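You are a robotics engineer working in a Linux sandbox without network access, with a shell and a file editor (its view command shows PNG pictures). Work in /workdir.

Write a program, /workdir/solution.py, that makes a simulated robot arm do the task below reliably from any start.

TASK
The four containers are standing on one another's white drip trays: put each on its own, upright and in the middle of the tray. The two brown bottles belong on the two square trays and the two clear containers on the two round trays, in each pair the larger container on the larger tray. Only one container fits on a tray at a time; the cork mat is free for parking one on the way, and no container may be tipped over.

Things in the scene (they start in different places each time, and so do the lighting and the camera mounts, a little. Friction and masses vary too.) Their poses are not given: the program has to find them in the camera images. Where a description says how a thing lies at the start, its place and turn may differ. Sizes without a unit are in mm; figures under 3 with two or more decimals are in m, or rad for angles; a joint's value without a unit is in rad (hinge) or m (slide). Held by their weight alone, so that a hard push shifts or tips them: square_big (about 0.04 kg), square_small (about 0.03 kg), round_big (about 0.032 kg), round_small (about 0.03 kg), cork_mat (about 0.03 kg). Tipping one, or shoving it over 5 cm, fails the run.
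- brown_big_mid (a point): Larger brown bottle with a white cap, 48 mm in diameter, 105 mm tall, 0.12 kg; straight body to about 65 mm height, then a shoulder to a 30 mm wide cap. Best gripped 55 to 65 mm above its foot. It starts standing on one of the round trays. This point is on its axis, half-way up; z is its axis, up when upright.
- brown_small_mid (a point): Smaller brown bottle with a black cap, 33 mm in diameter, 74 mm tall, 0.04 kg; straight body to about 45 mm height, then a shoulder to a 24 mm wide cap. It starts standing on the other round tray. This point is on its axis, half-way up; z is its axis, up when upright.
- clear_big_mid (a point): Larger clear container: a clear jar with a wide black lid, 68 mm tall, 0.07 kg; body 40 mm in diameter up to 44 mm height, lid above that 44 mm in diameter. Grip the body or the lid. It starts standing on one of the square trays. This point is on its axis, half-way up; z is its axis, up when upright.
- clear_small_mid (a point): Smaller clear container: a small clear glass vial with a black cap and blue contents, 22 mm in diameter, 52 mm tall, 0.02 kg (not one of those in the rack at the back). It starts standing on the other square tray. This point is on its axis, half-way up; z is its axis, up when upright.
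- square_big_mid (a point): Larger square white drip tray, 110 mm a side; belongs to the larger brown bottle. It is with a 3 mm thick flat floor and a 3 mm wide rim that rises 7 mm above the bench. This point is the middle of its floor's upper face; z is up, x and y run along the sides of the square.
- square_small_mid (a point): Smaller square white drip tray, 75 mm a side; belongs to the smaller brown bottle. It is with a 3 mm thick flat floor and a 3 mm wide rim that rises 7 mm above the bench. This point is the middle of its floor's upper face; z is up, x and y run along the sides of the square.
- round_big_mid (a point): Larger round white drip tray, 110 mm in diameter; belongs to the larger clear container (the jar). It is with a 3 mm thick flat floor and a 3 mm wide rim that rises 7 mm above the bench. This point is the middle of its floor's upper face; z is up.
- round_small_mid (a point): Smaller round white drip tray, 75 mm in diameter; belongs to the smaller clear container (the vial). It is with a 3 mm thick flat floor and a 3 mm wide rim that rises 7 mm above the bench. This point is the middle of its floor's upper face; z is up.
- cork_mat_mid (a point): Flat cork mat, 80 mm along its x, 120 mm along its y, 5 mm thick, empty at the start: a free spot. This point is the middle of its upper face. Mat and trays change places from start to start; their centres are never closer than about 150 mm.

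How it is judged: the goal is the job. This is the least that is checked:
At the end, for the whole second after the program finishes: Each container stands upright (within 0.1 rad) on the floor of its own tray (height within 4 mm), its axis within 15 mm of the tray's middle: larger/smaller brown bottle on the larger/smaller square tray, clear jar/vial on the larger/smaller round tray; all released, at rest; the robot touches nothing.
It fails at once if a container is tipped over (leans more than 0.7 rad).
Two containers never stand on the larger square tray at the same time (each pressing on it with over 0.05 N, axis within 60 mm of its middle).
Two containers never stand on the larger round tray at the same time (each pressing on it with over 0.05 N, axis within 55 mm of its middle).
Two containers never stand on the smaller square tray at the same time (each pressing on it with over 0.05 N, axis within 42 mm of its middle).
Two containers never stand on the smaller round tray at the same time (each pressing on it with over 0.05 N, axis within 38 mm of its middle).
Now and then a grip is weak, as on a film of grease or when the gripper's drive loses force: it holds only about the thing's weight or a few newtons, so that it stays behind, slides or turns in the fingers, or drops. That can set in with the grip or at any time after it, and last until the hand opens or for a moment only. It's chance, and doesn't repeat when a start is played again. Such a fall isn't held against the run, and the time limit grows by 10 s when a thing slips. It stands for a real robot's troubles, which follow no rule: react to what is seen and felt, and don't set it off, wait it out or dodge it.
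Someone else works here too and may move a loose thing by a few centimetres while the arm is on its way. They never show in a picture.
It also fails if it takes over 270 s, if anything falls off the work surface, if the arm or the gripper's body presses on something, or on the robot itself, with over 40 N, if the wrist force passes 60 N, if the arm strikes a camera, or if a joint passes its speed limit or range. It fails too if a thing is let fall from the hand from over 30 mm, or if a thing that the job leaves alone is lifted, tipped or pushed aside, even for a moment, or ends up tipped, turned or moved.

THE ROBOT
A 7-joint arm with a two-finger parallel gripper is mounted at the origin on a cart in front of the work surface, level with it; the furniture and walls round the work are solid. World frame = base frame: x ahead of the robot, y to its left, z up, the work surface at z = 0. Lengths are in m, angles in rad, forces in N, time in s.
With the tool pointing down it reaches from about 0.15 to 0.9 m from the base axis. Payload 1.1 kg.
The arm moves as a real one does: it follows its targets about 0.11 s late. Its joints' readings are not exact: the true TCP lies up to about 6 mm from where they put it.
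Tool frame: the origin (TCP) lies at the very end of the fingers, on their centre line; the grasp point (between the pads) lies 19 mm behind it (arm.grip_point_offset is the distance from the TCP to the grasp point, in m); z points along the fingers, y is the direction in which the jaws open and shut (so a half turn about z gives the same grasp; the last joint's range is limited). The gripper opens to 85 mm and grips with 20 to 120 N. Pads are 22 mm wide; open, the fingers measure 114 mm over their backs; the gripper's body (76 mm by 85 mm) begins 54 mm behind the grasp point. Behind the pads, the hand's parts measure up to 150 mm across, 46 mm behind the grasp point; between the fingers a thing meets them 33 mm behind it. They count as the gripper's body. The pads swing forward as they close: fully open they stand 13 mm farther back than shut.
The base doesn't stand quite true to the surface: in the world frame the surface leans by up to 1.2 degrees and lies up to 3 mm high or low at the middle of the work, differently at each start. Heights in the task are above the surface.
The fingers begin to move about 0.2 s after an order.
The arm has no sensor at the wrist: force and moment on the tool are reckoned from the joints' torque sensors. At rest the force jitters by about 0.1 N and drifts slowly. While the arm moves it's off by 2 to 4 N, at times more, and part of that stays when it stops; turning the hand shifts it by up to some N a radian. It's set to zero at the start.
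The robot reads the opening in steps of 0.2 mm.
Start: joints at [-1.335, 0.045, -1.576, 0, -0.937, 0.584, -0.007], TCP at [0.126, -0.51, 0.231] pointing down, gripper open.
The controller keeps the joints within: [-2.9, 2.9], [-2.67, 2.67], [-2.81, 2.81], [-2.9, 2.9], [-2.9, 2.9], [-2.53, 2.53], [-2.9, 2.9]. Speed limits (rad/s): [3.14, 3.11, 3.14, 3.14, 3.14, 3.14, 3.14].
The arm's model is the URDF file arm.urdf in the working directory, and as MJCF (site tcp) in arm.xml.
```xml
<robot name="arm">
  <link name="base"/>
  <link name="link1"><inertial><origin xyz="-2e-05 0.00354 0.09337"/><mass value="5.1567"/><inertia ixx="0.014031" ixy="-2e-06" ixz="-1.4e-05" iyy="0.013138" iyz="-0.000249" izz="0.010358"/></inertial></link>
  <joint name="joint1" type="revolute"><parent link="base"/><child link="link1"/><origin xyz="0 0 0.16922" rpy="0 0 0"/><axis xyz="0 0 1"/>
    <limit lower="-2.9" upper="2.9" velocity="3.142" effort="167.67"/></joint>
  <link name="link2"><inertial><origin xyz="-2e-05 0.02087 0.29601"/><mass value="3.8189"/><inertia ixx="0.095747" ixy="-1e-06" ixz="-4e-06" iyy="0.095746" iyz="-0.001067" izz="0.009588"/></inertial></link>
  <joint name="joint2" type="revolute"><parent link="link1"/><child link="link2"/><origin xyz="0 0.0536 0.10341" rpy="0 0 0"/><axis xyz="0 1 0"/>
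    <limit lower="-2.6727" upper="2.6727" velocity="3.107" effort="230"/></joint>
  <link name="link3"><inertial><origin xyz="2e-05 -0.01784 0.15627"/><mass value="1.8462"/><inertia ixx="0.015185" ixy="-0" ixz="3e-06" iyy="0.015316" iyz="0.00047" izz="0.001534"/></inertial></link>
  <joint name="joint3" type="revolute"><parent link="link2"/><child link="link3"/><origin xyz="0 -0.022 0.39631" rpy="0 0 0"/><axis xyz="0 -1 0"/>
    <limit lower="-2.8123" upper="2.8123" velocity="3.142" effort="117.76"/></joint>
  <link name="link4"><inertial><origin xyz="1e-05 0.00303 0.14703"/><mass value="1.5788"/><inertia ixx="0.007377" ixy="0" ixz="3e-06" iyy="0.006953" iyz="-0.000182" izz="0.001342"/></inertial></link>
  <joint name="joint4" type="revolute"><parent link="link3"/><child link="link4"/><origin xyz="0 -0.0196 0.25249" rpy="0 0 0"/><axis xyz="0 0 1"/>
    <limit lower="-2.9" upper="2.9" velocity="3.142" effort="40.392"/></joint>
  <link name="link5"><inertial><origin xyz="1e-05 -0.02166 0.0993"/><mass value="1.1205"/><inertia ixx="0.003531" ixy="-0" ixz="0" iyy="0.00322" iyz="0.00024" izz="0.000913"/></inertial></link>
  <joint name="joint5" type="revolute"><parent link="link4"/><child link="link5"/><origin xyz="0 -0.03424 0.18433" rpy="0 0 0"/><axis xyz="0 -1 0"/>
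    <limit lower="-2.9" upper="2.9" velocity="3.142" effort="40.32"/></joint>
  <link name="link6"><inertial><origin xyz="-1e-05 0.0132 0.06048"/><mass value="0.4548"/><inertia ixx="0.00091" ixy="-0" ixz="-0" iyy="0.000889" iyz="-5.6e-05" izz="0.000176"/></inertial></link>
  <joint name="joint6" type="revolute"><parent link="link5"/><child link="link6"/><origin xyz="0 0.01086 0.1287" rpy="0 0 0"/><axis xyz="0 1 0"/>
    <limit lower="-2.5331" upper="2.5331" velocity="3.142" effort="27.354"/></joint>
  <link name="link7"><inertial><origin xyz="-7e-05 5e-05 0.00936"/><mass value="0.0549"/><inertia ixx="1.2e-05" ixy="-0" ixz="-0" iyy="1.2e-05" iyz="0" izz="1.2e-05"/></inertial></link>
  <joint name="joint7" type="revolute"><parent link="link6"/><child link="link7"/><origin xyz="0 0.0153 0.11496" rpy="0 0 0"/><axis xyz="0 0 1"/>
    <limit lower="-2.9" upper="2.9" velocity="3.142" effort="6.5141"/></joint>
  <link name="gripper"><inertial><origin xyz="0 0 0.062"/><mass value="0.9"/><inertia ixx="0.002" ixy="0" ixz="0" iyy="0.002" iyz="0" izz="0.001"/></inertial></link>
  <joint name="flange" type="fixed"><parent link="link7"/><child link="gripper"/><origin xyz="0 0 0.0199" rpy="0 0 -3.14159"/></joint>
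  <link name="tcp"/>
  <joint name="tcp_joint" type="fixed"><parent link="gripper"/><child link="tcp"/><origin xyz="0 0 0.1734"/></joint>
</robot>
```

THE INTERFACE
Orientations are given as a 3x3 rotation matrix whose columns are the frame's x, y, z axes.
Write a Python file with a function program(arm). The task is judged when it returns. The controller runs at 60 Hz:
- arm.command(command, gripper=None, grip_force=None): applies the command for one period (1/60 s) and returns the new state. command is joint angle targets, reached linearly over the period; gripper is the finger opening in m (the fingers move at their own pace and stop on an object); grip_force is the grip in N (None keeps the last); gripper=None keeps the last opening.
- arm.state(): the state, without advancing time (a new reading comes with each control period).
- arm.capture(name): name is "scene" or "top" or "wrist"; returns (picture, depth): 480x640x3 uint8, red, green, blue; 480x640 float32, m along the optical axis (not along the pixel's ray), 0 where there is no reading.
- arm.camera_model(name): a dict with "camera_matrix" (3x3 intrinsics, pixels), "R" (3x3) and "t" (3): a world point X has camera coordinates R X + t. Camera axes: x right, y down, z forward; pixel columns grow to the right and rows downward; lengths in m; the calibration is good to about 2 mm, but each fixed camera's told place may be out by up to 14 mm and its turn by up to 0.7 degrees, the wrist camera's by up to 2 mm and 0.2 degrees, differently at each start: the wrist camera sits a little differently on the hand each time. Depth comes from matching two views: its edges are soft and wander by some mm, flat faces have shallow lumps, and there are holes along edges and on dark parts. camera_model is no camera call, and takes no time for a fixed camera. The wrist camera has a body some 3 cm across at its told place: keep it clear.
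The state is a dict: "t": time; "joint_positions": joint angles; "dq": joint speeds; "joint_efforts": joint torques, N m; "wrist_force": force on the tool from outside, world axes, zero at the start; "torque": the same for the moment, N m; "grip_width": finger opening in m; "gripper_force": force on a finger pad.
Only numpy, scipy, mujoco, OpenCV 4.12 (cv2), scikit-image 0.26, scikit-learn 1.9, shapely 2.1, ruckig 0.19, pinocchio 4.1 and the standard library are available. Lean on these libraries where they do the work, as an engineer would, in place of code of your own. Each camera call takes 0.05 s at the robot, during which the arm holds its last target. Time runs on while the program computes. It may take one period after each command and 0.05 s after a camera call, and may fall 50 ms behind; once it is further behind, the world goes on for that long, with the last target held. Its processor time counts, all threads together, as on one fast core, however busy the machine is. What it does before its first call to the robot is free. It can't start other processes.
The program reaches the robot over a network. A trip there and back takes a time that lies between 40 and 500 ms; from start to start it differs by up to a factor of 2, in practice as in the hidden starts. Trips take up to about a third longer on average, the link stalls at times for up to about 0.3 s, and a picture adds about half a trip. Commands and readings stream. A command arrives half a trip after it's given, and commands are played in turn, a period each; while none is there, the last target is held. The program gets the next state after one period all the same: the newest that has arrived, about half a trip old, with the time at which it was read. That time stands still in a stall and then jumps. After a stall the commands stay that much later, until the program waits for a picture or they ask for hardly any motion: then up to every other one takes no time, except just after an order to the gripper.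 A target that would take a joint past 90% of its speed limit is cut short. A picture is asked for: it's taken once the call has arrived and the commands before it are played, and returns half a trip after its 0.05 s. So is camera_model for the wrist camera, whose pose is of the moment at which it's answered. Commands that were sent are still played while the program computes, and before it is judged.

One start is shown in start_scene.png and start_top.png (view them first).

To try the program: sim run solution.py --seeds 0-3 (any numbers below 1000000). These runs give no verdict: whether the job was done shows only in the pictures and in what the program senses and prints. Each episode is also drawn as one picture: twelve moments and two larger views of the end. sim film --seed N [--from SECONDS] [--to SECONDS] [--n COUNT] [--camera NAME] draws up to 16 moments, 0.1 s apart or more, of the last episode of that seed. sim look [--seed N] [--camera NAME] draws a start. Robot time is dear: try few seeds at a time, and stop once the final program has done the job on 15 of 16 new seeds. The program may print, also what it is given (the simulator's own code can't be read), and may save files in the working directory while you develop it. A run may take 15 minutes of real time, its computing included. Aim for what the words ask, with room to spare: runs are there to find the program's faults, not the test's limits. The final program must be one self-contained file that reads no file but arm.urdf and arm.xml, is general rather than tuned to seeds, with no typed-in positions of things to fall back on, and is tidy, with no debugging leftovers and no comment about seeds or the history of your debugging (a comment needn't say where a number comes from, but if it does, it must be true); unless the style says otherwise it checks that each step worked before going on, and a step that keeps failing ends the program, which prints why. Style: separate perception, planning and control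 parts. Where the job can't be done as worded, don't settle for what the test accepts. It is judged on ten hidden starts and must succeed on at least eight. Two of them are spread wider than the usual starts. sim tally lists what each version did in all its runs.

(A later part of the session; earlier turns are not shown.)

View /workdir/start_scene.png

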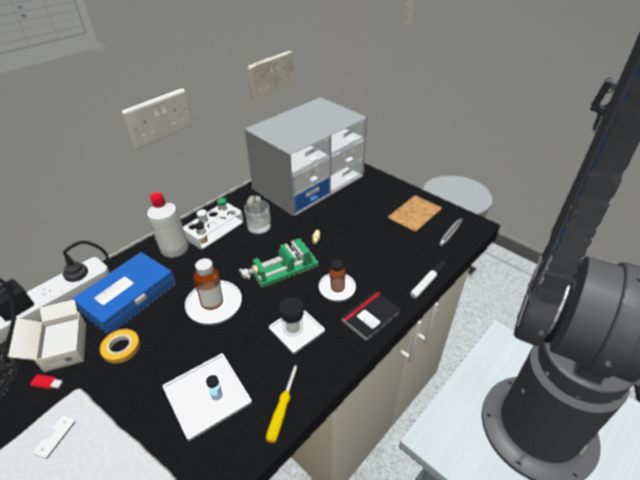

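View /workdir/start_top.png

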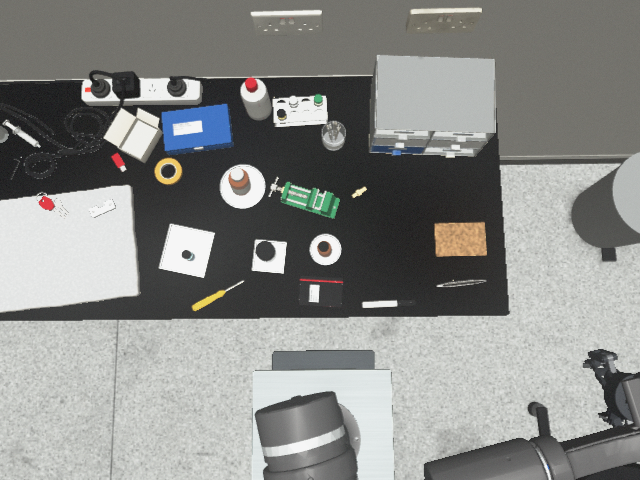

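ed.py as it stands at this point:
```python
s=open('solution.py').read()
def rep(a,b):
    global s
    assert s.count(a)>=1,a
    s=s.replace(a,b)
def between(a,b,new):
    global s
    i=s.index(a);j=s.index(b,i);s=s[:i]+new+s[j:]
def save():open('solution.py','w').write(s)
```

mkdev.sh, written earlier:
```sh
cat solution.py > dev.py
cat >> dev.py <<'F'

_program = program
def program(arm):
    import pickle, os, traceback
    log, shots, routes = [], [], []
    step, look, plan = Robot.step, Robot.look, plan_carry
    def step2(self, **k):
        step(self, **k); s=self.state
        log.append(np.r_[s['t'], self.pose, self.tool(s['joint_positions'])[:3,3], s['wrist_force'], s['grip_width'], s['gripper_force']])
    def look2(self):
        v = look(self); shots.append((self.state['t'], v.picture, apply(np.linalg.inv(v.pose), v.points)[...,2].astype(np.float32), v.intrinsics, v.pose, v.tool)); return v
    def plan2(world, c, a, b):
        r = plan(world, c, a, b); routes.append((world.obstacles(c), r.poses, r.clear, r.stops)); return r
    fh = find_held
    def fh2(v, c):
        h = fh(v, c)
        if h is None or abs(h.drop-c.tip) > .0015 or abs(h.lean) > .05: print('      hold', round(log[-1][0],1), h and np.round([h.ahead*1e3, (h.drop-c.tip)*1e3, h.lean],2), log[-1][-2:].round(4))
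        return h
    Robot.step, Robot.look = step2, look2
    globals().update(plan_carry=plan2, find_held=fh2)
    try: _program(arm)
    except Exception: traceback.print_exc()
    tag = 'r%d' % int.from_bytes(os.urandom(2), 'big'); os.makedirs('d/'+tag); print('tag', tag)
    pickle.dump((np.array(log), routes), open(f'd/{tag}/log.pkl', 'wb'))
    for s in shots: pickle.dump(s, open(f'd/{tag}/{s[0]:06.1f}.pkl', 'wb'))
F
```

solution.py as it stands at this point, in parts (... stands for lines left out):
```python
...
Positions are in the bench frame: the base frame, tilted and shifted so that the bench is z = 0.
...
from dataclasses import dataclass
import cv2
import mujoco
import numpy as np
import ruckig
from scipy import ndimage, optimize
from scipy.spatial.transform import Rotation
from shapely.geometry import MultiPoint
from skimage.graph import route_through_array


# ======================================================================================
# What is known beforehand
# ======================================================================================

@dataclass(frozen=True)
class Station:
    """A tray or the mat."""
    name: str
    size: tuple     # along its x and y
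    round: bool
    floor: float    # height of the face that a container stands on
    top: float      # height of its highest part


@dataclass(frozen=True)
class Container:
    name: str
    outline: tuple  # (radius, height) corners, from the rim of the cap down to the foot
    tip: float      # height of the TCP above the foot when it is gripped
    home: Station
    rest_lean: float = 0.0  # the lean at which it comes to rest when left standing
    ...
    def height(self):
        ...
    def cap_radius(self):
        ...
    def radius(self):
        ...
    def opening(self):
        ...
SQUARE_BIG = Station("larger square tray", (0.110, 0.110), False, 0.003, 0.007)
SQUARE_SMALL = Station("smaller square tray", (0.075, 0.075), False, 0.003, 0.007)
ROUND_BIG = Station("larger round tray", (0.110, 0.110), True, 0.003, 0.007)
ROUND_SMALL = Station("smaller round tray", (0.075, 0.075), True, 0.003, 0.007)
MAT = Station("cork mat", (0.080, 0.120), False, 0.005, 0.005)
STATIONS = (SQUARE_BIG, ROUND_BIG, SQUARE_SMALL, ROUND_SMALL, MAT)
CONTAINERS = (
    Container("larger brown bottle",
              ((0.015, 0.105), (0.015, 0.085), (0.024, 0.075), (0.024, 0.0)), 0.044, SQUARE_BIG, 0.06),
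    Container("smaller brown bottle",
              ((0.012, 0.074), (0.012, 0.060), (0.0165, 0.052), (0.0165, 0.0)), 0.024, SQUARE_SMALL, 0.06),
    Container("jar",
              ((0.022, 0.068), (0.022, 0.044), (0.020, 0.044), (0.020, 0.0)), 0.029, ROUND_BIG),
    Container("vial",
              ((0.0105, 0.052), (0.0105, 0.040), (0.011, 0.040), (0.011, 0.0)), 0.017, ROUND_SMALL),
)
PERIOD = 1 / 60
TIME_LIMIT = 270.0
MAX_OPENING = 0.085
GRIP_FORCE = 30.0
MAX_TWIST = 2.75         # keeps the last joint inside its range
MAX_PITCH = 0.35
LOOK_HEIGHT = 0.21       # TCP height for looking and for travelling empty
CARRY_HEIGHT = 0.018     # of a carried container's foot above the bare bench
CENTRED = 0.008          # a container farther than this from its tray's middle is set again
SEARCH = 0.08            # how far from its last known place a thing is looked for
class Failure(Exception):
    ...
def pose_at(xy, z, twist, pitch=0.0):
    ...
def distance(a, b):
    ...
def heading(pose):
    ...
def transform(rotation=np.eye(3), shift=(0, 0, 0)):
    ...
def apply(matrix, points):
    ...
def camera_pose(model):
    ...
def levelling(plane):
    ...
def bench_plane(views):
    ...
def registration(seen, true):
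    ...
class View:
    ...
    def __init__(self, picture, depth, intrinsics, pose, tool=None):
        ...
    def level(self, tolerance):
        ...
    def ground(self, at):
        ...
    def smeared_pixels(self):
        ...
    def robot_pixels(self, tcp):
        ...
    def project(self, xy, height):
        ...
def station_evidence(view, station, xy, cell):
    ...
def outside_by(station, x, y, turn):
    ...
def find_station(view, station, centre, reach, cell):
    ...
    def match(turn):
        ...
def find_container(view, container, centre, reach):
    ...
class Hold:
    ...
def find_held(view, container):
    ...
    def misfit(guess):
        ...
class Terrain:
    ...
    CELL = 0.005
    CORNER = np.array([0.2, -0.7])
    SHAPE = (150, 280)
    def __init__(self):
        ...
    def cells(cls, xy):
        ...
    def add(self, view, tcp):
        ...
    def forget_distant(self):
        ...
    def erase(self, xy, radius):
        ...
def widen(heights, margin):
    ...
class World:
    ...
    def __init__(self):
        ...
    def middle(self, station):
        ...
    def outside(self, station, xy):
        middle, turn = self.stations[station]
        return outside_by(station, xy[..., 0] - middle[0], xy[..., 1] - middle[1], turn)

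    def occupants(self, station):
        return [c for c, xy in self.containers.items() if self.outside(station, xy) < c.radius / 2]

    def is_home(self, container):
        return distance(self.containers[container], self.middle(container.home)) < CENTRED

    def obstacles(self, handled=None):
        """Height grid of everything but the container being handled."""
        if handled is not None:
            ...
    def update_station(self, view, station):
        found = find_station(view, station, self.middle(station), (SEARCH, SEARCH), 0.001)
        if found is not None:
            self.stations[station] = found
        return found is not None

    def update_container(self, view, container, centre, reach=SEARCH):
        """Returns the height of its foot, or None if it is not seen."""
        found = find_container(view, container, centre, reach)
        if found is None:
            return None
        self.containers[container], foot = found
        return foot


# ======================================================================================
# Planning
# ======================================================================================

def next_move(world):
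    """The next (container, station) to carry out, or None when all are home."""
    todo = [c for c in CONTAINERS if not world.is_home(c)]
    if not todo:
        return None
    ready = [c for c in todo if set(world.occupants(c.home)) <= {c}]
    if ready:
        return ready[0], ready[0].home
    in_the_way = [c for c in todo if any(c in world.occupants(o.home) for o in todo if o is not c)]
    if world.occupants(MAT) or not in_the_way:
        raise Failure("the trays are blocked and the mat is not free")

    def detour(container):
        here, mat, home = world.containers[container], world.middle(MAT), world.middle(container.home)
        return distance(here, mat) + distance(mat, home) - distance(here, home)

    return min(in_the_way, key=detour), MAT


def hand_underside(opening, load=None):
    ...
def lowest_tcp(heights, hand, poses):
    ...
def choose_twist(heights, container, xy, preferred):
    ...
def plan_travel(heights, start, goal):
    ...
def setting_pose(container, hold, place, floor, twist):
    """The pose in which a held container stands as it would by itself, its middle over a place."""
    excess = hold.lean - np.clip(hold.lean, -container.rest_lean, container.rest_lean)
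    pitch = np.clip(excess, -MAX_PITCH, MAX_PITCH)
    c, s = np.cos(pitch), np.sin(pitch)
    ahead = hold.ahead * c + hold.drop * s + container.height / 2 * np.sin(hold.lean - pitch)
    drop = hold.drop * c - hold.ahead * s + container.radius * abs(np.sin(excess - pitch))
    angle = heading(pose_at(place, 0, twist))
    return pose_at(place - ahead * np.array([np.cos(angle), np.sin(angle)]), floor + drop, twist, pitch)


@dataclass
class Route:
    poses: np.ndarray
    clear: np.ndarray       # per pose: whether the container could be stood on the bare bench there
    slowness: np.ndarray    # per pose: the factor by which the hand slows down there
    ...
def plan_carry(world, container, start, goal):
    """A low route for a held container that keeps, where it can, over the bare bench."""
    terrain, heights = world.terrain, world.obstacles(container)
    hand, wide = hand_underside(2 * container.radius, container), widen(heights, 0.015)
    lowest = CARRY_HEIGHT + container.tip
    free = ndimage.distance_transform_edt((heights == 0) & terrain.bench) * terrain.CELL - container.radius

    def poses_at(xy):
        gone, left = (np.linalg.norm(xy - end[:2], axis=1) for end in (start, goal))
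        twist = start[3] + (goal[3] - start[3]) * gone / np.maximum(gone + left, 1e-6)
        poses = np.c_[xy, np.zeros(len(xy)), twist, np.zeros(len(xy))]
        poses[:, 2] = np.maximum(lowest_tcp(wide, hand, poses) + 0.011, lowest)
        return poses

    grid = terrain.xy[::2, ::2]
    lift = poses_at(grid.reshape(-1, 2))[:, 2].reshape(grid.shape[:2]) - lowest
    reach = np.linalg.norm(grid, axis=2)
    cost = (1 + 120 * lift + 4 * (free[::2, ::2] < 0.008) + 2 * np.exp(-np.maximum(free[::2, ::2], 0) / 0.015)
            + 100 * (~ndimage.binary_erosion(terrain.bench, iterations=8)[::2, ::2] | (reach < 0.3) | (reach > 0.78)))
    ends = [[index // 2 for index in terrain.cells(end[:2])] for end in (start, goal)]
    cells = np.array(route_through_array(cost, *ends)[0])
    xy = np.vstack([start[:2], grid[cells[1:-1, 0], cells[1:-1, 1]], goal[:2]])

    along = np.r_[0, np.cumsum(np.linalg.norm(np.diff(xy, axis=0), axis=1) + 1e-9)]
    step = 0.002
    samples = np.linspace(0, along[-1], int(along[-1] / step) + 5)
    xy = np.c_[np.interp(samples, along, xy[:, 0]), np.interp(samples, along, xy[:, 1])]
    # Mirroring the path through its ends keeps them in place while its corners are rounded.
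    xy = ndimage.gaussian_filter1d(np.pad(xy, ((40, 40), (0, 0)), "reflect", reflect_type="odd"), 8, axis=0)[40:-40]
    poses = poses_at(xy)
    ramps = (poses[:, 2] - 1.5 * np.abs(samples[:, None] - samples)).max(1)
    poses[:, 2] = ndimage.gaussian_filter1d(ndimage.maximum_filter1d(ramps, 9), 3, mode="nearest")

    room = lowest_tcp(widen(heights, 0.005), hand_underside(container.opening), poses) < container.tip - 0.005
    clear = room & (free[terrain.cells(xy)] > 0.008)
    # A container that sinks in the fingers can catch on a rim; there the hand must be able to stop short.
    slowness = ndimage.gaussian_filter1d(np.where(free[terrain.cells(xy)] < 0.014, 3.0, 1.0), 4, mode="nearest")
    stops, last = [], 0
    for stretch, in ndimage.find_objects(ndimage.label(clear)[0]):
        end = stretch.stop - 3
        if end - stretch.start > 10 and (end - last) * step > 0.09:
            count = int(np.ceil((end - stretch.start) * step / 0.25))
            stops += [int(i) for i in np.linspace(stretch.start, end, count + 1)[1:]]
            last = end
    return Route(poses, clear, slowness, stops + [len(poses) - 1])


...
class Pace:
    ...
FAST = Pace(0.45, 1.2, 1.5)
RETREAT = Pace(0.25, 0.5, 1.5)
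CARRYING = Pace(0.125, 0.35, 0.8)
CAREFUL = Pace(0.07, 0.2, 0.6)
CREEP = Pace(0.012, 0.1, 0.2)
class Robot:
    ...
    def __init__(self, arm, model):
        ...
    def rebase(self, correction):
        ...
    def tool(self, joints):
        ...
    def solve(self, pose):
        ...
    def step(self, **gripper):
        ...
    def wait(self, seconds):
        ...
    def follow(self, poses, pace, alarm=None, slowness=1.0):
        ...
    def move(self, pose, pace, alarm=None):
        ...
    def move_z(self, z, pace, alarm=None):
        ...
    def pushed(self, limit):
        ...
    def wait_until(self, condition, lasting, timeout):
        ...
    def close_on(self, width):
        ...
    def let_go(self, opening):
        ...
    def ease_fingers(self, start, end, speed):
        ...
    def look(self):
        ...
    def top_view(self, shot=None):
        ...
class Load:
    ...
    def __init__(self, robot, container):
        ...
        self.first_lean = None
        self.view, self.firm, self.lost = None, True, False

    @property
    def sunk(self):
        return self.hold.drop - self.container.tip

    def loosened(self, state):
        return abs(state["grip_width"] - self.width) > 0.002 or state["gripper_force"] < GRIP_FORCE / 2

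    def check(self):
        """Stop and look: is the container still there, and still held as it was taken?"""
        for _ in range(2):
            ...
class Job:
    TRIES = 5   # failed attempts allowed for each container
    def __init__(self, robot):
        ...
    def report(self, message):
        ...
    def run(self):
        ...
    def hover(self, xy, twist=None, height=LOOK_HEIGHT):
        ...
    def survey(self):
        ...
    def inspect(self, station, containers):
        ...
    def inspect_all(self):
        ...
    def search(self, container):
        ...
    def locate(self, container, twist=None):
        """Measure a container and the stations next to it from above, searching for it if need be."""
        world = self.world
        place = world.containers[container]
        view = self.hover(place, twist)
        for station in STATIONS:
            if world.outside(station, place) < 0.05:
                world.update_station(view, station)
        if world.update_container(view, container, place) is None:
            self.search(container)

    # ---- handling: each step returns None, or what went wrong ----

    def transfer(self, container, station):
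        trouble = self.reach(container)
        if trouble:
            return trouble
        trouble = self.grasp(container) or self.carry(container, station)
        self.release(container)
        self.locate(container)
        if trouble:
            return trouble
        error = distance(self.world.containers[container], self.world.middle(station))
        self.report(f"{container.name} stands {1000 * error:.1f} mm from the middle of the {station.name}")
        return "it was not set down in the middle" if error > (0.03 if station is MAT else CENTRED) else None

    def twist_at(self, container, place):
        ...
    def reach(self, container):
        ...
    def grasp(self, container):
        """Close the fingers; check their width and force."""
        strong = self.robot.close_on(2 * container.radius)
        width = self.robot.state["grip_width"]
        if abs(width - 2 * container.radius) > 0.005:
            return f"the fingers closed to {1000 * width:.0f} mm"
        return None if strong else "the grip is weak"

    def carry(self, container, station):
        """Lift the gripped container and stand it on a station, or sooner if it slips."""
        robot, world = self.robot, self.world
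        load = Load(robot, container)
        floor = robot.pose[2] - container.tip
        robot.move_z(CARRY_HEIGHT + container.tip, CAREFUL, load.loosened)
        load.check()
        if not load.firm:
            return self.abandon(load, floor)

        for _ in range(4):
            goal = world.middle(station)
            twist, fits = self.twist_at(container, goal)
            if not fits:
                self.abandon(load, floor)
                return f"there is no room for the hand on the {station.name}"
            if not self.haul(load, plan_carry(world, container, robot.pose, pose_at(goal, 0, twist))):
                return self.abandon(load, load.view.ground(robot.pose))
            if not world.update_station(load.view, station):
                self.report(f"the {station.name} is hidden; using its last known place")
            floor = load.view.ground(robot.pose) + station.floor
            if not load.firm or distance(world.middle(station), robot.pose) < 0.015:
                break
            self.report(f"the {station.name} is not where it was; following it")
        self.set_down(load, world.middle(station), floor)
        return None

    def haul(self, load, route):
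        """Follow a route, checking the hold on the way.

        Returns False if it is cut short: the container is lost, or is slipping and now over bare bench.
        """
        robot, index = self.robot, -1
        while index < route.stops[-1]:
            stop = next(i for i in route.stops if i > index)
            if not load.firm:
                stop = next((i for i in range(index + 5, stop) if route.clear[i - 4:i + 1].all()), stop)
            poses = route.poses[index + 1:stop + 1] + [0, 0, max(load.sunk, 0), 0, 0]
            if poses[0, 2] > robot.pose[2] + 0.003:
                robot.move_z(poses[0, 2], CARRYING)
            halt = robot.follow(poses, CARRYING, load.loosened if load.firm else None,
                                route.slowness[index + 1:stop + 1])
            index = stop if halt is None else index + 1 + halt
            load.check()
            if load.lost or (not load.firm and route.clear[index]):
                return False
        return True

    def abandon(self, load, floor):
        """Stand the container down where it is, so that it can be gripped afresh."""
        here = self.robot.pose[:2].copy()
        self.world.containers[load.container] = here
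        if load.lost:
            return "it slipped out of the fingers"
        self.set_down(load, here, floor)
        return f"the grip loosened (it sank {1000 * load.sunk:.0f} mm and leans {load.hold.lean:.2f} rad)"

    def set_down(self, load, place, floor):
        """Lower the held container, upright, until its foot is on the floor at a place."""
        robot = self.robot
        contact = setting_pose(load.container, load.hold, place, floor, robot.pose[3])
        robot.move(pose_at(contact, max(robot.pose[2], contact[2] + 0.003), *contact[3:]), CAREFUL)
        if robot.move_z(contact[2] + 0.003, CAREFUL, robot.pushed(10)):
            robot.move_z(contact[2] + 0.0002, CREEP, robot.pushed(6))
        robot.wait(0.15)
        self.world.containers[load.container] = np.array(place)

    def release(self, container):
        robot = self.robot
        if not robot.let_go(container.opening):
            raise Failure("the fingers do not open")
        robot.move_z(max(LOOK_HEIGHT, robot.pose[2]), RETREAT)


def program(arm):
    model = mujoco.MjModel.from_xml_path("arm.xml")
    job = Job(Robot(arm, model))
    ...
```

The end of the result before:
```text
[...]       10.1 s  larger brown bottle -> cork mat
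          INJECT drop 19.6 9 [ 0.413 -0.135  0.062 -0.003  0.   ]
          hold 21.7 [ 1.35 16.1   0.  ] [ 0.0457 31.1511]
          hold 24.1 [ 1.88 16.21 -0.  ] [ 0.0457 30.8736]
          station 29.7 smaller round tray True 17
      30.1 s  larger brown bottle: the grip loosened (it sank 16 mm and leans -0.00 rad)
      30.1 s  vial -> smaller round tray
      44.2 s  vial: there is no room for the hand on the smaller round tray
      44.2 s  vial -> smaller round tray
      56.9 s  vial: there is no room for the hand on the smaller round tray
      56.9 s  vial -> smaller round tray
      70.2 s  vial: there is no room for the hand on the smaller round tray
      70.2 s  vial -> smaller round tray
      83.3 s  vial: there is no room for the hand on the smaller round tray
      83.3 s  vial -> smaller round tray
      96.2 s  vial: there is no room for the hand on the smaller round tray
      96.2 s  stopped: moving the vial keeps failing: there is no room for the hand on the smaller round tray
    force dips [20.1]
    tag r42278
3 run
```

```bash
cd /workdir; python viz.py "shots('r42278',29,34)"; cp m0.png m1.png; python viz.py "shots('r20470',73,85),trace('r20470',74,83,12)"; python -c "
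import cv2,numpy as np
cv2.imwrite('m.png',np.vstack([cv2.imread('m0.png'),cv2.imread('m1.png')]))"
```

View /workdir/m.png

```text
74.01 cmd [500.3 322.1  42.3] act [501.1 321.7  42. ] F [-0.3  1.2 -2.6] w 31.6 f 29.7
74.22 cmd [495.5 322.2  42.7] act [501.1 321.7  42. ] F [-0.3  1.2 -2.6] w 31.6 f 29.7
74.42 cmd [487.4 322.3  43.2] act [501.3 321.9  43. ] F [-0.3 -0.1 -1.9] w 31.6 f 29.7
74.61 cmd [479.1 322.4  43.3] act [498.6 322.8  44.9] F [-0.3 -0.2 -0.7] w 31.6 f 29.7
74.82 cmd [470.8 322.4  43.3] act [488.3 322.1  43.7] F [ 1.   1.1 -0.2] w 31.6 f 29.7
75.02 cmd [462.5 322.4  43.3] act [479.9 322.4  43.6] F [ 0.7  1.3 -0.6] w 34.6 f 0.0
75.22 cmd [457.  322.2  43.3] act [472.1 322.7  43.9] F [0.8 3.1 1.6] w 30.9 f 29.8
75.42 cmd [455.9 322.2  43.3] act [463.5 322.5  43.6] F [1.6 0.5 0.8] w 31.2 f 17.5
75.61 cmd [455.9 322.2  43.3] act [457.4 322.1  43.2] F [0.4 1.1 1.4] w 31.4 f 14.9
76.32 cmd [455.9 322.2  44.9] act [455.8 322.1  43.2] F [ 0.9  1.8 -0.6] w 31.4 f 14.8
76.52 cmd [455.9 322.2  54.8] act [455.8 322.1  43.2] F [ 1.   1.8 -0.7] w 31.4 f 14.8
76.72 cmd [455.9 322.2  59.2] act [456.  322.2  44.1] F [ 0.7  2.6 -0.9] w 31.4 f 11.1
76.92 cmd [455.2 322.1  59.2] act [453.9 320.6  51.1] F [-1.   1.2 -0.2] w 31.2 f 14.9
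77.12 cmd [450.4 321.8  59.2] act [456.  322.2  59.2] F [ 0.3  1.3 -1.1] w 31.2 f 14.9
77.31 cmd [442.3 320.6  59.2] act [455.7 322.2  59.3] F [ 0.3  2.  -1.3] w 31.2 f 14.9
77.53 cmd [435.1 318.4  59.1] act [452.6 322.8  61. ] F [ 0.5  1.6 -1.8] w 31.2 f 14.9
77.72 cmd [432.1 317.   59. ] act [443.  320.6  59.6] F [ 0.3  1.9 -1.3] w 31.2 f 14.9
77.92 cmd [432.  316.9  59. ] act [435.6 318.5  59.4] F [ 1.3  0.5 -0.9] w 31.2 f 14.9
78.63 cmd [432.  316.9  59. ] act [432.  317.   59.1] F [0.4 0.6 0. ] w 31.2 f 14.9
78.83 cmd [430.7 314.1  59. ] act [432.  317.   59.1] F [ 0.5  0.6 -0.1] w 31.2 f 14.9
79.03 cmd [430.1 312.7  59. ] act [432. 317.  59.] F [ 0.9  0.6 -0.3] w 31.2 f 14.9
79.22 cmd [430.1 312.7  56.9] act [430.1 315.6  58.6] F [ 0.3  0.5 -0.5] w 31.2 f 14.9
79.43 cmd [430.1 312.7  49.1] act [429.4 313.5  59. ] F [-0.3  0.6 -1. ] w 31.2 f 14.9
79.62 cmd [430.1 312.7  44.4] act [430.4 313.5  58.6] F [-0.3  1.1 -0.6] w 31.2 f 14.9
79.83 cmd [430.1 312.7  44.1] act [430.8 313.4  51.7] F [1.7 1.9 0. ] w 31.2 f 14.9
80.03 cmd [430.1 312.7  42.1] act [430.4 313.1  46.2] F [-3.8 -0.6 17.7] w 30.7 f 31.0
80.22 cmd [430.1 312.7  41.5] act [430.8 313.4  46.3] F [-3.5  0.9 15.5] w 30.7 f 30.8
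80.43 cmd [430.1 312.7  41.5] act [431.5 314.   46.1] F [-7.5 -0.3 27.8] w 30.7 f 31.9
80.63 cmd [430.1 312.7  41.5] act [432.2 314.4  46. ] F [-5.9 -0.9 28.2] w 30.7 f 31.9
80.83 cmd [430.1 312.7  41.5] act [432.2 314.4  46.1] F [-6.  -0.9 28.3] w 30.7 f 31.9
81.03 cmd [430.1 312.7  41.5] act [432.2 314.4  46.1] F [-6.2 -0.9 28.2] w 30.7 f 31.9
81.22 cmd [430.1 312.7  41.5] act [432.  314.3  44.8] F [-2.1 -0.1 16.7] w 31.4 f 14.3
81.43 cmd [430.1 312.7  41.5] act [429.9 312.8  42. ] F [-0.5  1.8 -0.7] w 33.1 f 0.1
81.63 cmd [430.1 312.7  41.5] act [429.9 312.8  41.3] F [0.7 2.1 0.3] w 34.8 f 0.0
81.83 cmd [430.1 312.7  41.5] act [430.  312.9  41.3] F [ 0.4  1.9 -0.1] w 36.3 f 0.0
82.03 cmd [430.1 312.7  41.5] act [430.  312.9  41.3] F [ 0.4  1.8 -0.2] w 36.8 f 0.0
82.23 cmd [430.1 312.7  41.5] act [429.8 312.7  41.2] F [0.8 0.8 0.2] w 51.2 f 0.0
82.43 cmd [430.1 312.7  41.9] act [429.7 312.6  41.2] F [0.2 0.6 0.9] w 71.1 f 0.0
82.63 cmd [430.1 312.7  54. ] act [429.7 312.6  41.2] F [0.1 1.1 0.4] w 71.1 f 0.0
82.83 cmd [430.1 312.7  86.1] act [429.4 312.4  41.1] F [-0.1  0.6  1. ] w 71.1 f 0.0
```

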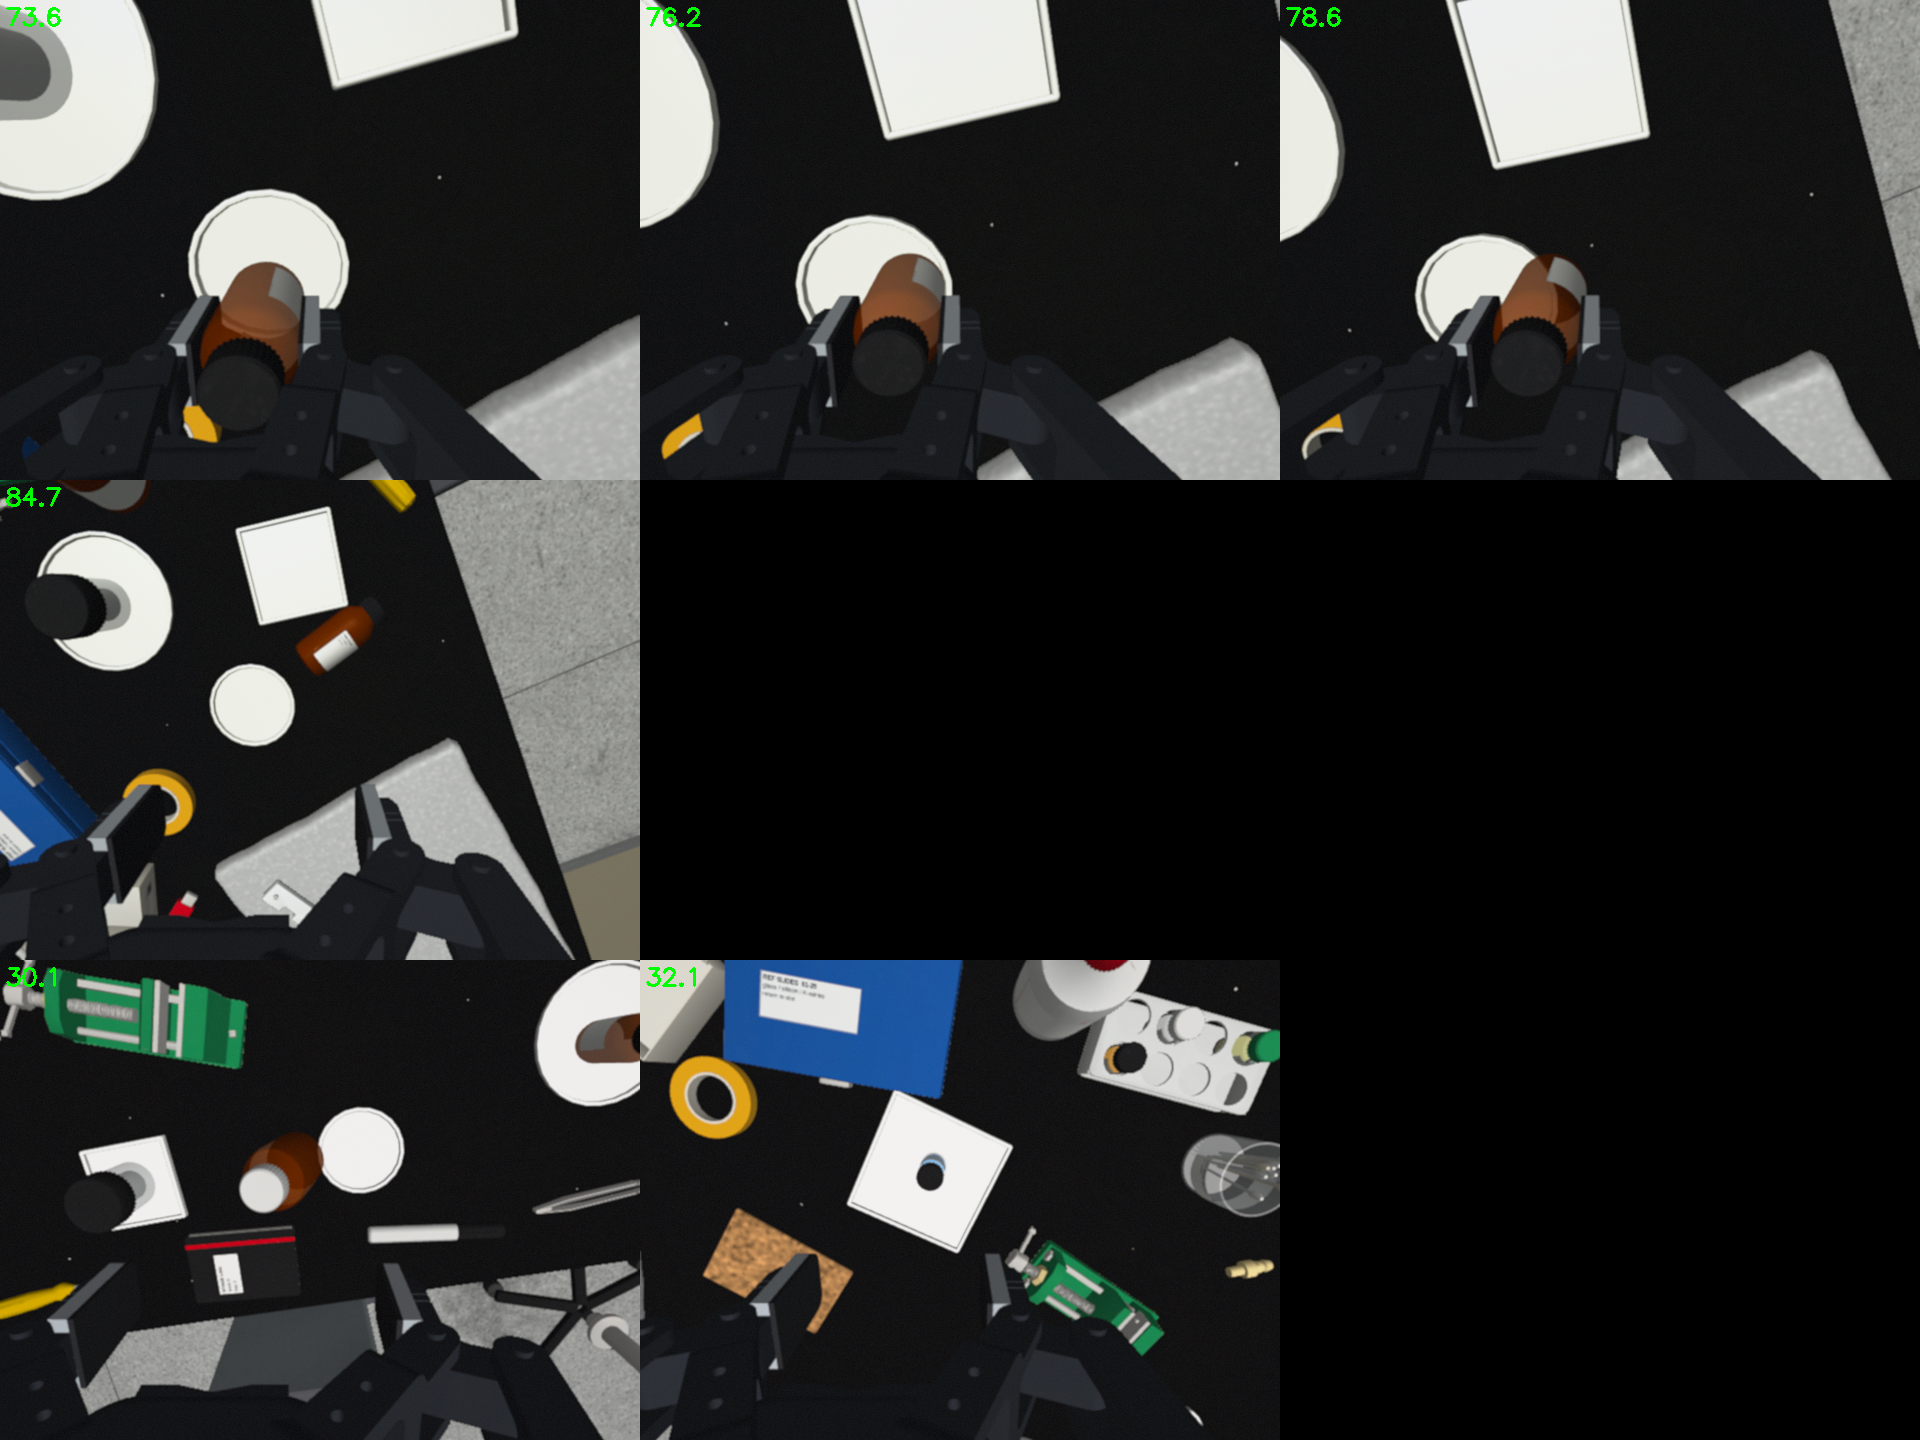

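```bash
cd /workdir; python - <<'E'
from ed import *
rep('''        if found is not None:
            self.stations[station] = found
        return found is not None
''','''        if found is None:
            return False
        heights = self.terrain.heights
        heights[(self.outside(station, self.terrain.xy) < 0.005) & (heights < 0.012)] = 0
        self.stations[station] = found
        return True

    def update_stations_near(self, view, xy):
        for station in STATIONS:
            if self.outside(station, xy) < 0.05:
                self.update_station(view, station)
''')
rep('''        for station in STATIONS:
            if world.outside(station, place) < 0.05:
                world.update_station(view, station)
''','''        world.update_stations_near(view, place)
''')
rep('''    def is_home(self''','''    def is_stray(self, container):
        return not any(container in self.occupants(station) for station in STATIONS)

    def is_home(self''')
rep('''    ready = [c for c in todo if set(world.occupants(c.home)) <= {c}]
''','''    ready = [c for c in todo if set(world.occupants(c.home)) <= {c}]
    for container in filter(world.is_stray, todo):
        if container in ready:
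            return container, container.home
        if not world.occupants(MAT):
            return container, MAT
''')
rep('''    clear: np.ndarray       # per pose: whether the container could be stood on the bare bench there
''','')
rep('''    free = ndimage.distance_transform_edt((heights == 0) & terrain.bench) * terrain.CELL - container.radius
''','''    free = bare_bench(terrain, heights) - container.radius
''')
between("    room = lowest_tcp(widen(heights, 0.005), hand_underside(container.opening), poses)","    # A container that sinks","")
rep("    stops, last = [], 0\n","    clear = free[terrain.cells(xy)] > 0.008\n    stops, last = [], 0\n")
rep("Route(poses, clear, slowness,","Route(poses, slowness,")
rep('''@dataclass
class Route:''','''def bare_bench(terrain, heights):
    """Per cell, the radius of bare bench round it."""
    return ndimage.distance_transform_edt((heights == 0) & terrain.bench) * terrain.CELL


def plan_refuge(world, container, xy, pose):
    """The nearest flat place on which to stand a slipping container that is now over xy.

    Returns (place, height of its floor, lowest TCP height that clears the clutter on the way there).
    """
    terrain, heights = world.terrain, world.obstacles(container)
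    floors = np.where(bare_bench(terrain, heights) > container.radius + 0.012, 0.0, np.nan)
    for station in STATIONS:
        if set(world.occupants(station)) <= {container}:
            floors[world.outside(station, terrain.xy) < -container.radius - 0.008] = station.floor
    flat = np.isfinite(floors)
    places, floors = terrain.xy[flat], floors[flat]
    nearest = np.argsort(np.linalg.norm(places - xy, axis=1) + 0.015 * (floors == 0))[:1000]
    poses = np.array([pose_at(place, 0, pose[3]) for place in places[nearest]])
    room = lowest_tcp(widen(heights, 0.005), hand_underside(container.opening), poses) < container.tip - 0.005
    best = np.argmax(room)
    clutter = widen(heights * (heights > 0.012), 0.005)
    height = lowest_tcp(clutter, hand_underside(2 * container.radius, container), np.linspace(pose, poses[best], 40))
    return places[nearest[best]], floors[nearest[best]], height.max()


@dataclass
class Route:''')
rep('''    def loosened(self, state):''','''    def foot(self):
        """Where the foot was at the last check: (place, height of its lowest point above the bench)."""
        x, y, z = apply(self.view.tool, np.array([self.hold.ahead, 0, self.hold.drop]))
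        lean = max(abs(self.hold.lean) - self.container.rest_lean, 0)
        return np.array([x, y]), z - self.view.ground([x, y]) - self.container.radius * np.sin(lean)

    def loosened(self, state):''')
rep('''    def transfer(self, container, station):
        trouble''','''    def transfer(self, container, station):
        if not self.twist_at(container, self.world.middle(station))[1]:
            self.inspect(station, [])
            if not self.twist_at(container, self.world.middle(station))[1]:
                return f"there is no room for the hand on the {station.name}"
        trouble''')
between("    def carry(self","    def release(",'''    def carry(self, container, station):
        """Lift the gripped container and stand it on a station, or sooner if it slips."""
        robot, world = self.robot, self.world
        load = Load(robot, container)
        robot.move_z(CARRY_HEIGHT + container.tip, CAREFUL, load.loosened)
        load.check()
        for _ in range(4):
            if not load.firm:
                return self.put_aside(load)
            goal = world.middle(station)
            twist, fits = self.twist_at(container, goal)
            if not fits:
                self.put_aside(load)
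                return f"there is no room for the hand on the {station.name}"
            self.haul(load, plan_carry(world, container, robot.pose, pose_at(goal, 0, twist)))
            if not load.firm:
                return self.put_aside(load)
            if not world.update_station(load.view, station):
                self.put_aside(load)
                self.blind = station
                return f"the {station.name} is not under the hand"
            goal = world.middle(station)
            if distance(goal, robot.pose) < 0.015:
                self.set_down(load, goal, load.view.ground(goal) + station.floor)
                return None
            self.report(f"the {station.name} is not where it was; following it")
        self.put_aside(load)
        return f"the {station.name} does not keep still"

    def haul(self, load, route):
        """Follow a route to its end, checking the hold on the way, or until the hold gives."""
        robot, index = self.robot, -1
        poses = route.poses + [0, 0, max(load.sunk, 0), 0, 0]
        robot.move_z(max(poses[0, 2], robot.pose[2]), CARRYING, load.loosened)
        while load.firm and index < route.stops[-1]:
            stop = next(i for i in route.stops if i > index)
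            leg = slice(index + 1, stop + 1)
            halt = robot.follow(poses[leg], CARRYING, load.loosened, route.slowness[leg])
            index = stop if halt is None else index + 1 + halt
            load.check()

    def put_aside(self, load):
        """Stand the container on the nearest flat place, so that it can be gripped afresh."""
        robot, world, container = self.robot, self.world, load.container
        if load.lost:
            world.containers[container] = robot.pose[:2].copy()
            return "it slipped out of the fingers"
        place, height = load.foot()
        floor = max(height, 0)
        # A foot lower than a tray's rim already stands on a floor; any other may be over an edge.
        if height > 0.0045:
            world.update_stations_near(load.view, place)
            place, floor, lowest = plan_refuge(world, container, place, robot.pose)
            robot.move_z(max(lowest + load.sunk + 0.005, robot.pose[2] + 0.010 - height, robot.pose[2]), CAREFUL)
        self.set_down(load, place, load.view.ground(place) + floor)
        return f"the grip loosened (it sank {1000 * load.sunk:.0f} mm and leans {load.hold.lean:.2f} rad)"

    def set_down(self, load, place, floor):
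        """Lower the held container until its foot is on the floor at a place."""
        robot = self.robot
        contact = setting_pose(load.container, load.hold, place, floor, robot.pose[3])
        robot.move(pose_at(contact, max(robot.pose[2], contact[2] + 0.002), *contact[3:]), CAREFUL)
        pressing = robot.pushed(7)
        if robot.move_z(contact[2] + 0.003, CAREFUL, pressing):
            robot.move_z(contact[2] + 0.0002, CREEP, pressing)
        if robot.wait_until(pressing, 0, 0.5):
            # It has landed early: take the load off, or it would spring away on release.
            robot.wait(0.3)
            robot.move_z(robot.tool(robot.state["joint_positions"])[2, 3] + 0.0007, CREEP)
        self.world.containers[load.container] = np.array(place)

''')
# a hidden tray is looked at afresh by the next attempt
rep('''                self.put_aside(load)
                self.blind = station
                return f"the {station.name} is not under the hand"
''','''                self.report(f"the {station.name} is hidden; using its last known place")
''')
save()
E
sed -i 's/r.poses, r.clear, r.stops/r.poses, r.slowness<1.5, r.stops/' mkdev.sh
mk(){ sh mkfault.sh; sed -i 's/int(rng.uniform(.1, .8) \* len(route.poses) \* .002 \/ .1 \* 60)/int(rng.uniform(15, 110))/; s/rng.choice(\[9, 16, 40\])/rng.choice([9,9,16])/; s/rng.random() < .5:$/rng.random() < 0:/' fault.py; }; mk; sim run fault.py --seeds 30,32,33,34 | grep -v -e drawn -e printed
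```

```text
seed 30: ran (41.28 s, 2.07 s of it while the program computed)
  peaks (forces smoothed over 0.04 s; joint_speed as a share of its limit): {'wrist_N': 13.2, 'joint_speed': 0.37}
      11.1 s  larger brown bottle -> cork mat
          INJECT drop 21.8 16 [0.503 0.145 0.062 0.375 0.   ]
          container 27.1 larger brown bottle None 0
          container 28.6 larger brown bottle None 0
          container 30.6 larger brown bottle None 0
          container 32.8 larger brown bottle None 0
          container 34.5 larger brown bottle None 0
          container 36.1 larger brown bottle None 0
          container 38.8 larger brown bottle None 0
      39.3 s  stopped: the larger brown bottle is not standing anywhere in sight
    force dips [22.3]
    tag r9188
seed 32: ran (217.35 s, 6.9 s of it while the program computed)
  peaks (forces smoothed over 0.04 s; joint_speed as a share of its limit): {'wrist_N': 31.56, 'joint_speed': 0.37}
      10.6 s  larger brown bottle -> cork mat
          INJECT drop 19.1 9 [0.567 0.255 0.062 0.    0.   ]
          hold 20.4 [ 6.98 15.3  -0.12] [ 0.0454 31.1512]
      27.4 s  larger brown bottle: the grip loosened (it sank 15 mm and leans -0.12 rad)
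      27.4 s  larger brown bottle -> cork mat
      45.7 s  larger brown bottle stands 0.3 mm from the middle of the cork mat
      45.7 s  jar -> larger round tray
          INJECT drop 56.0 9 [ 0.407 -0.187  0.047  0.     0.   ]
          hold 57.2 [-3.64 12.63 -0.13] [ 0.0423 30.6465]
          station 64.6 larger square tray True 19
      65.1 s  jar: the grip loosened (it sank 13 mm and leans -0.13 rad)
      65.1 s  jar -> larger round tray
          hold 72.5 [ 3.48 -1.03 -0.13] [ 0.0425 30.5052]
          hold 77.7 [ 3.46 -1.04 -0.13] [ 0.0425 30.5207]
          hold 80.7 [ 3.45 -0.93 -0.13] [ 0.0425 30.5246]
          hold 84.0 [ 3.5  -1.09 -0.13] [ 0.0425 30.5264]
      92.3 s  jar stands 2.0 mm from the middle of the larger round tray
      92.3 s  larger brown bottle -> larger square tray
          INJECT drop 102.1 16 [0.459 0.234 0.062 0.    0.   ]
          hold 103.3 [ 0.6  13.06  0.25] [ 0.04   26.4312]
     111.9 s  larger brown bottle: the grip loosened (it sank 13 mm and leans 0.25 rad)
     111.9 s  larger brown bottle -> larger square tray
          hold 119.5 [-6.48 -1.85  0.14] [ 0.0472 30.3233]
          hold 123.7 [-6.38 -1.94  0.14] [ 0.0472 30.3179]
          hold 126.3 [-6.19 -1.96  0.13] [ 0.0472 30.3278]
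          hold 129.3 [-6.08 -1.92  0.13] [ 0.0472 30.3305]
          hold 133.1 [-5.97 -1.91  0.13] [ 0.0472 30.3318]
     140.7 s  larger brown bottle stands 3.3 mm from the middle of the larger square tray
     140.7 s  vial -> cork mat
     160.6 s  vial stands 1.9 mm from the middle of the cork mat
     160.6 s  smaller brown bottle -> smaller square tray
     183.6 s  smaller brown bottle stands 0.8 mm from the middle of the smaller square tray
     183.6 s  vial -> smaller round tray
     208.8 s  vial stands 2.5 mm from the middle of the smaller round tray
     215.3 s  done: every container stands in the middle of its own tray
    force dips [19.6, 56.5, 102.6]
    tag r21000
seed 33: ran (228.33 s, 7.86 s of it while the program computed)
  peaks (forces smoothed over 0.04 s; joint_speed as a share of its limit): {'wrist_N': 20.21, 'joint_speed': 0.38}
      10.2 s  larger brown bottle -> cork mat
          INJECT drop 20.4 9 [ 0.412 -0.112  0.062 -0.003  0.   ]
          hold 21.5 [ 2.33 11.73 -0.03] [ 0.046  30.9245]
      28.7 s  larger brown bottle: the grip loosened (it sank 12 mm and leans -0.03 rad)
      28.7 s  larger brown bottle -> cork mat
      52.4 s  larger brown bottle stands 3.1 mm from the middle of the cork mat
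      52.4 s  vial -> smaller round tray
          INJECT drop 61.0 9 [ 0.622  0.198  0.035 -0.003  0.   ]
          hold 62.2 [ 3.17 15.03 -0.04] [2.03000e-02 2.95966e+01]
      69.0 s  vial: the grip loosened (it sank 15 mm and leans -0.04 rad)
      69.0 s  vial -> smaller round tray
      92.1 s  vial stands 0.5 mm from the middle of the smaller round tray
      92.1 s  larger brown bottle -> larger square tray
          INJECT drop 102.3 9 [ 0.522  0.312  0.062 -0.003  0.   ]
          hold 103.5 [-9.43 13.07  0.35] [ 0.0445 30.5555]
     111.8 s  larger brown bottle: the grip loosened (it sank 13 mm and leans 0.35 rad)
     111.8 s  larger brown bottle -> larger square tray
          hold 119.3 [-0.55  2.61 -0.  ] [ 0.0459 33.7589]
     126.2 s  larger brown bottle: the grip loosened (it sank 3 mm and leans -0.00 rad)
     126.2 s  larger brown bottle -> larger square tray
     144.4 s  larger brown bottle stands 1.5 mm from the middle of the larger square tray
     144.4 s  jar -> cork mat
     166.1 s  jar stands 0.9 mm from the middle of the cork mat
     166.1 s  smaller brown bottle -> smaller square tray
     191.5 s  smaller brown bottle stands 3.8 mm from the middle of the smaller square tray
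     191.5 s  jar -> larger round tray
     220.2 s  jar stands 1.1 mm from the middle of the larger round tray
     226.3 s  done: every container stands in the middle of its own tray
    force dips [20.8, 61.4, 102.8]
    tag r936
seed 34: ran (217.8 s, 7.22 s of it while the program computed)
  peaks (forces smoothed over 0.04 s; joint_speed as a share of its limit): {'wrist_N': 15.86, 'joint_speed': 0.34}
      11.3 s  vial -> cork mat
      24.6 s  vial: the grip is weak
      24.6 s  vial -> cork mat
      38.8 s  vial: the grip loosened (it sank -1 mm and leans -0.01 rad)
      38.8 s  vial -> cork mat
          INJECT drop 47.9 9 [ 0.494 -0.232  0.035 -0.003  0.   ]
          hold 49.1 [ 1.81 11.14 -0.11] [2.03000e-02 2.99727e+01]
      57.6 s  vial: the grip loosened (it sank 11 mm and leans -0.11 rad)
      57.6 s  vial -> cork mat
      77.3 s  vial stands 0.5 mm from the middle of the cork mat
      77.3 s  smaller brown bottle -> smaller square tray
          INJECT drop 87.8 9 [ 0.543  0.277  0.042 -0.003  0.   ]
          hold 89.0 [ 3.64 15.46 -0.07] [ 0.0306 30.0401]
          station 95.8 larger round tray True 10
      95.8 s  smaller brown bottle: the grip loosened (it sank 15 mm and leans -0.07 rad)
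      95.8 s  smaller brown bottle -> smaller square tray
     120.4 s  smaller brown bottle stands 1.9 mm from the middle of the smaller square tray
     120.4 s  jar -> larger round tray
          INJECT drop 131.3 9 [ 0.386  0.322  0.047 -0.003  0.   ]
          hold 132.6 [-3.07 11.18  0.05] [ 0.0425 30.5106]
     140.7 s  jar: the grip loosened (it sank 11 mm and leans 0.05 rad)
     140.7 s  jar -> larger round tray
     159.0 s  jar stands 1.6 mm from the middle of the larger round tray
     159.0 s  larger brown bottle -> larger square tray
     179.4 s  larger brown bottle stands 4.0 mm from the middle of the larger square tray
     179.4 s  vial -> smaller round tray
     208.8 s  vial stands 1.3 mm from the middle of the smaller round tray
     215.8 s  done: every container stands in the middle of its own tray
    force dips [19.1, 31.2, 48.4, 88.3, 131.8]
    tag r55880
4 run
```

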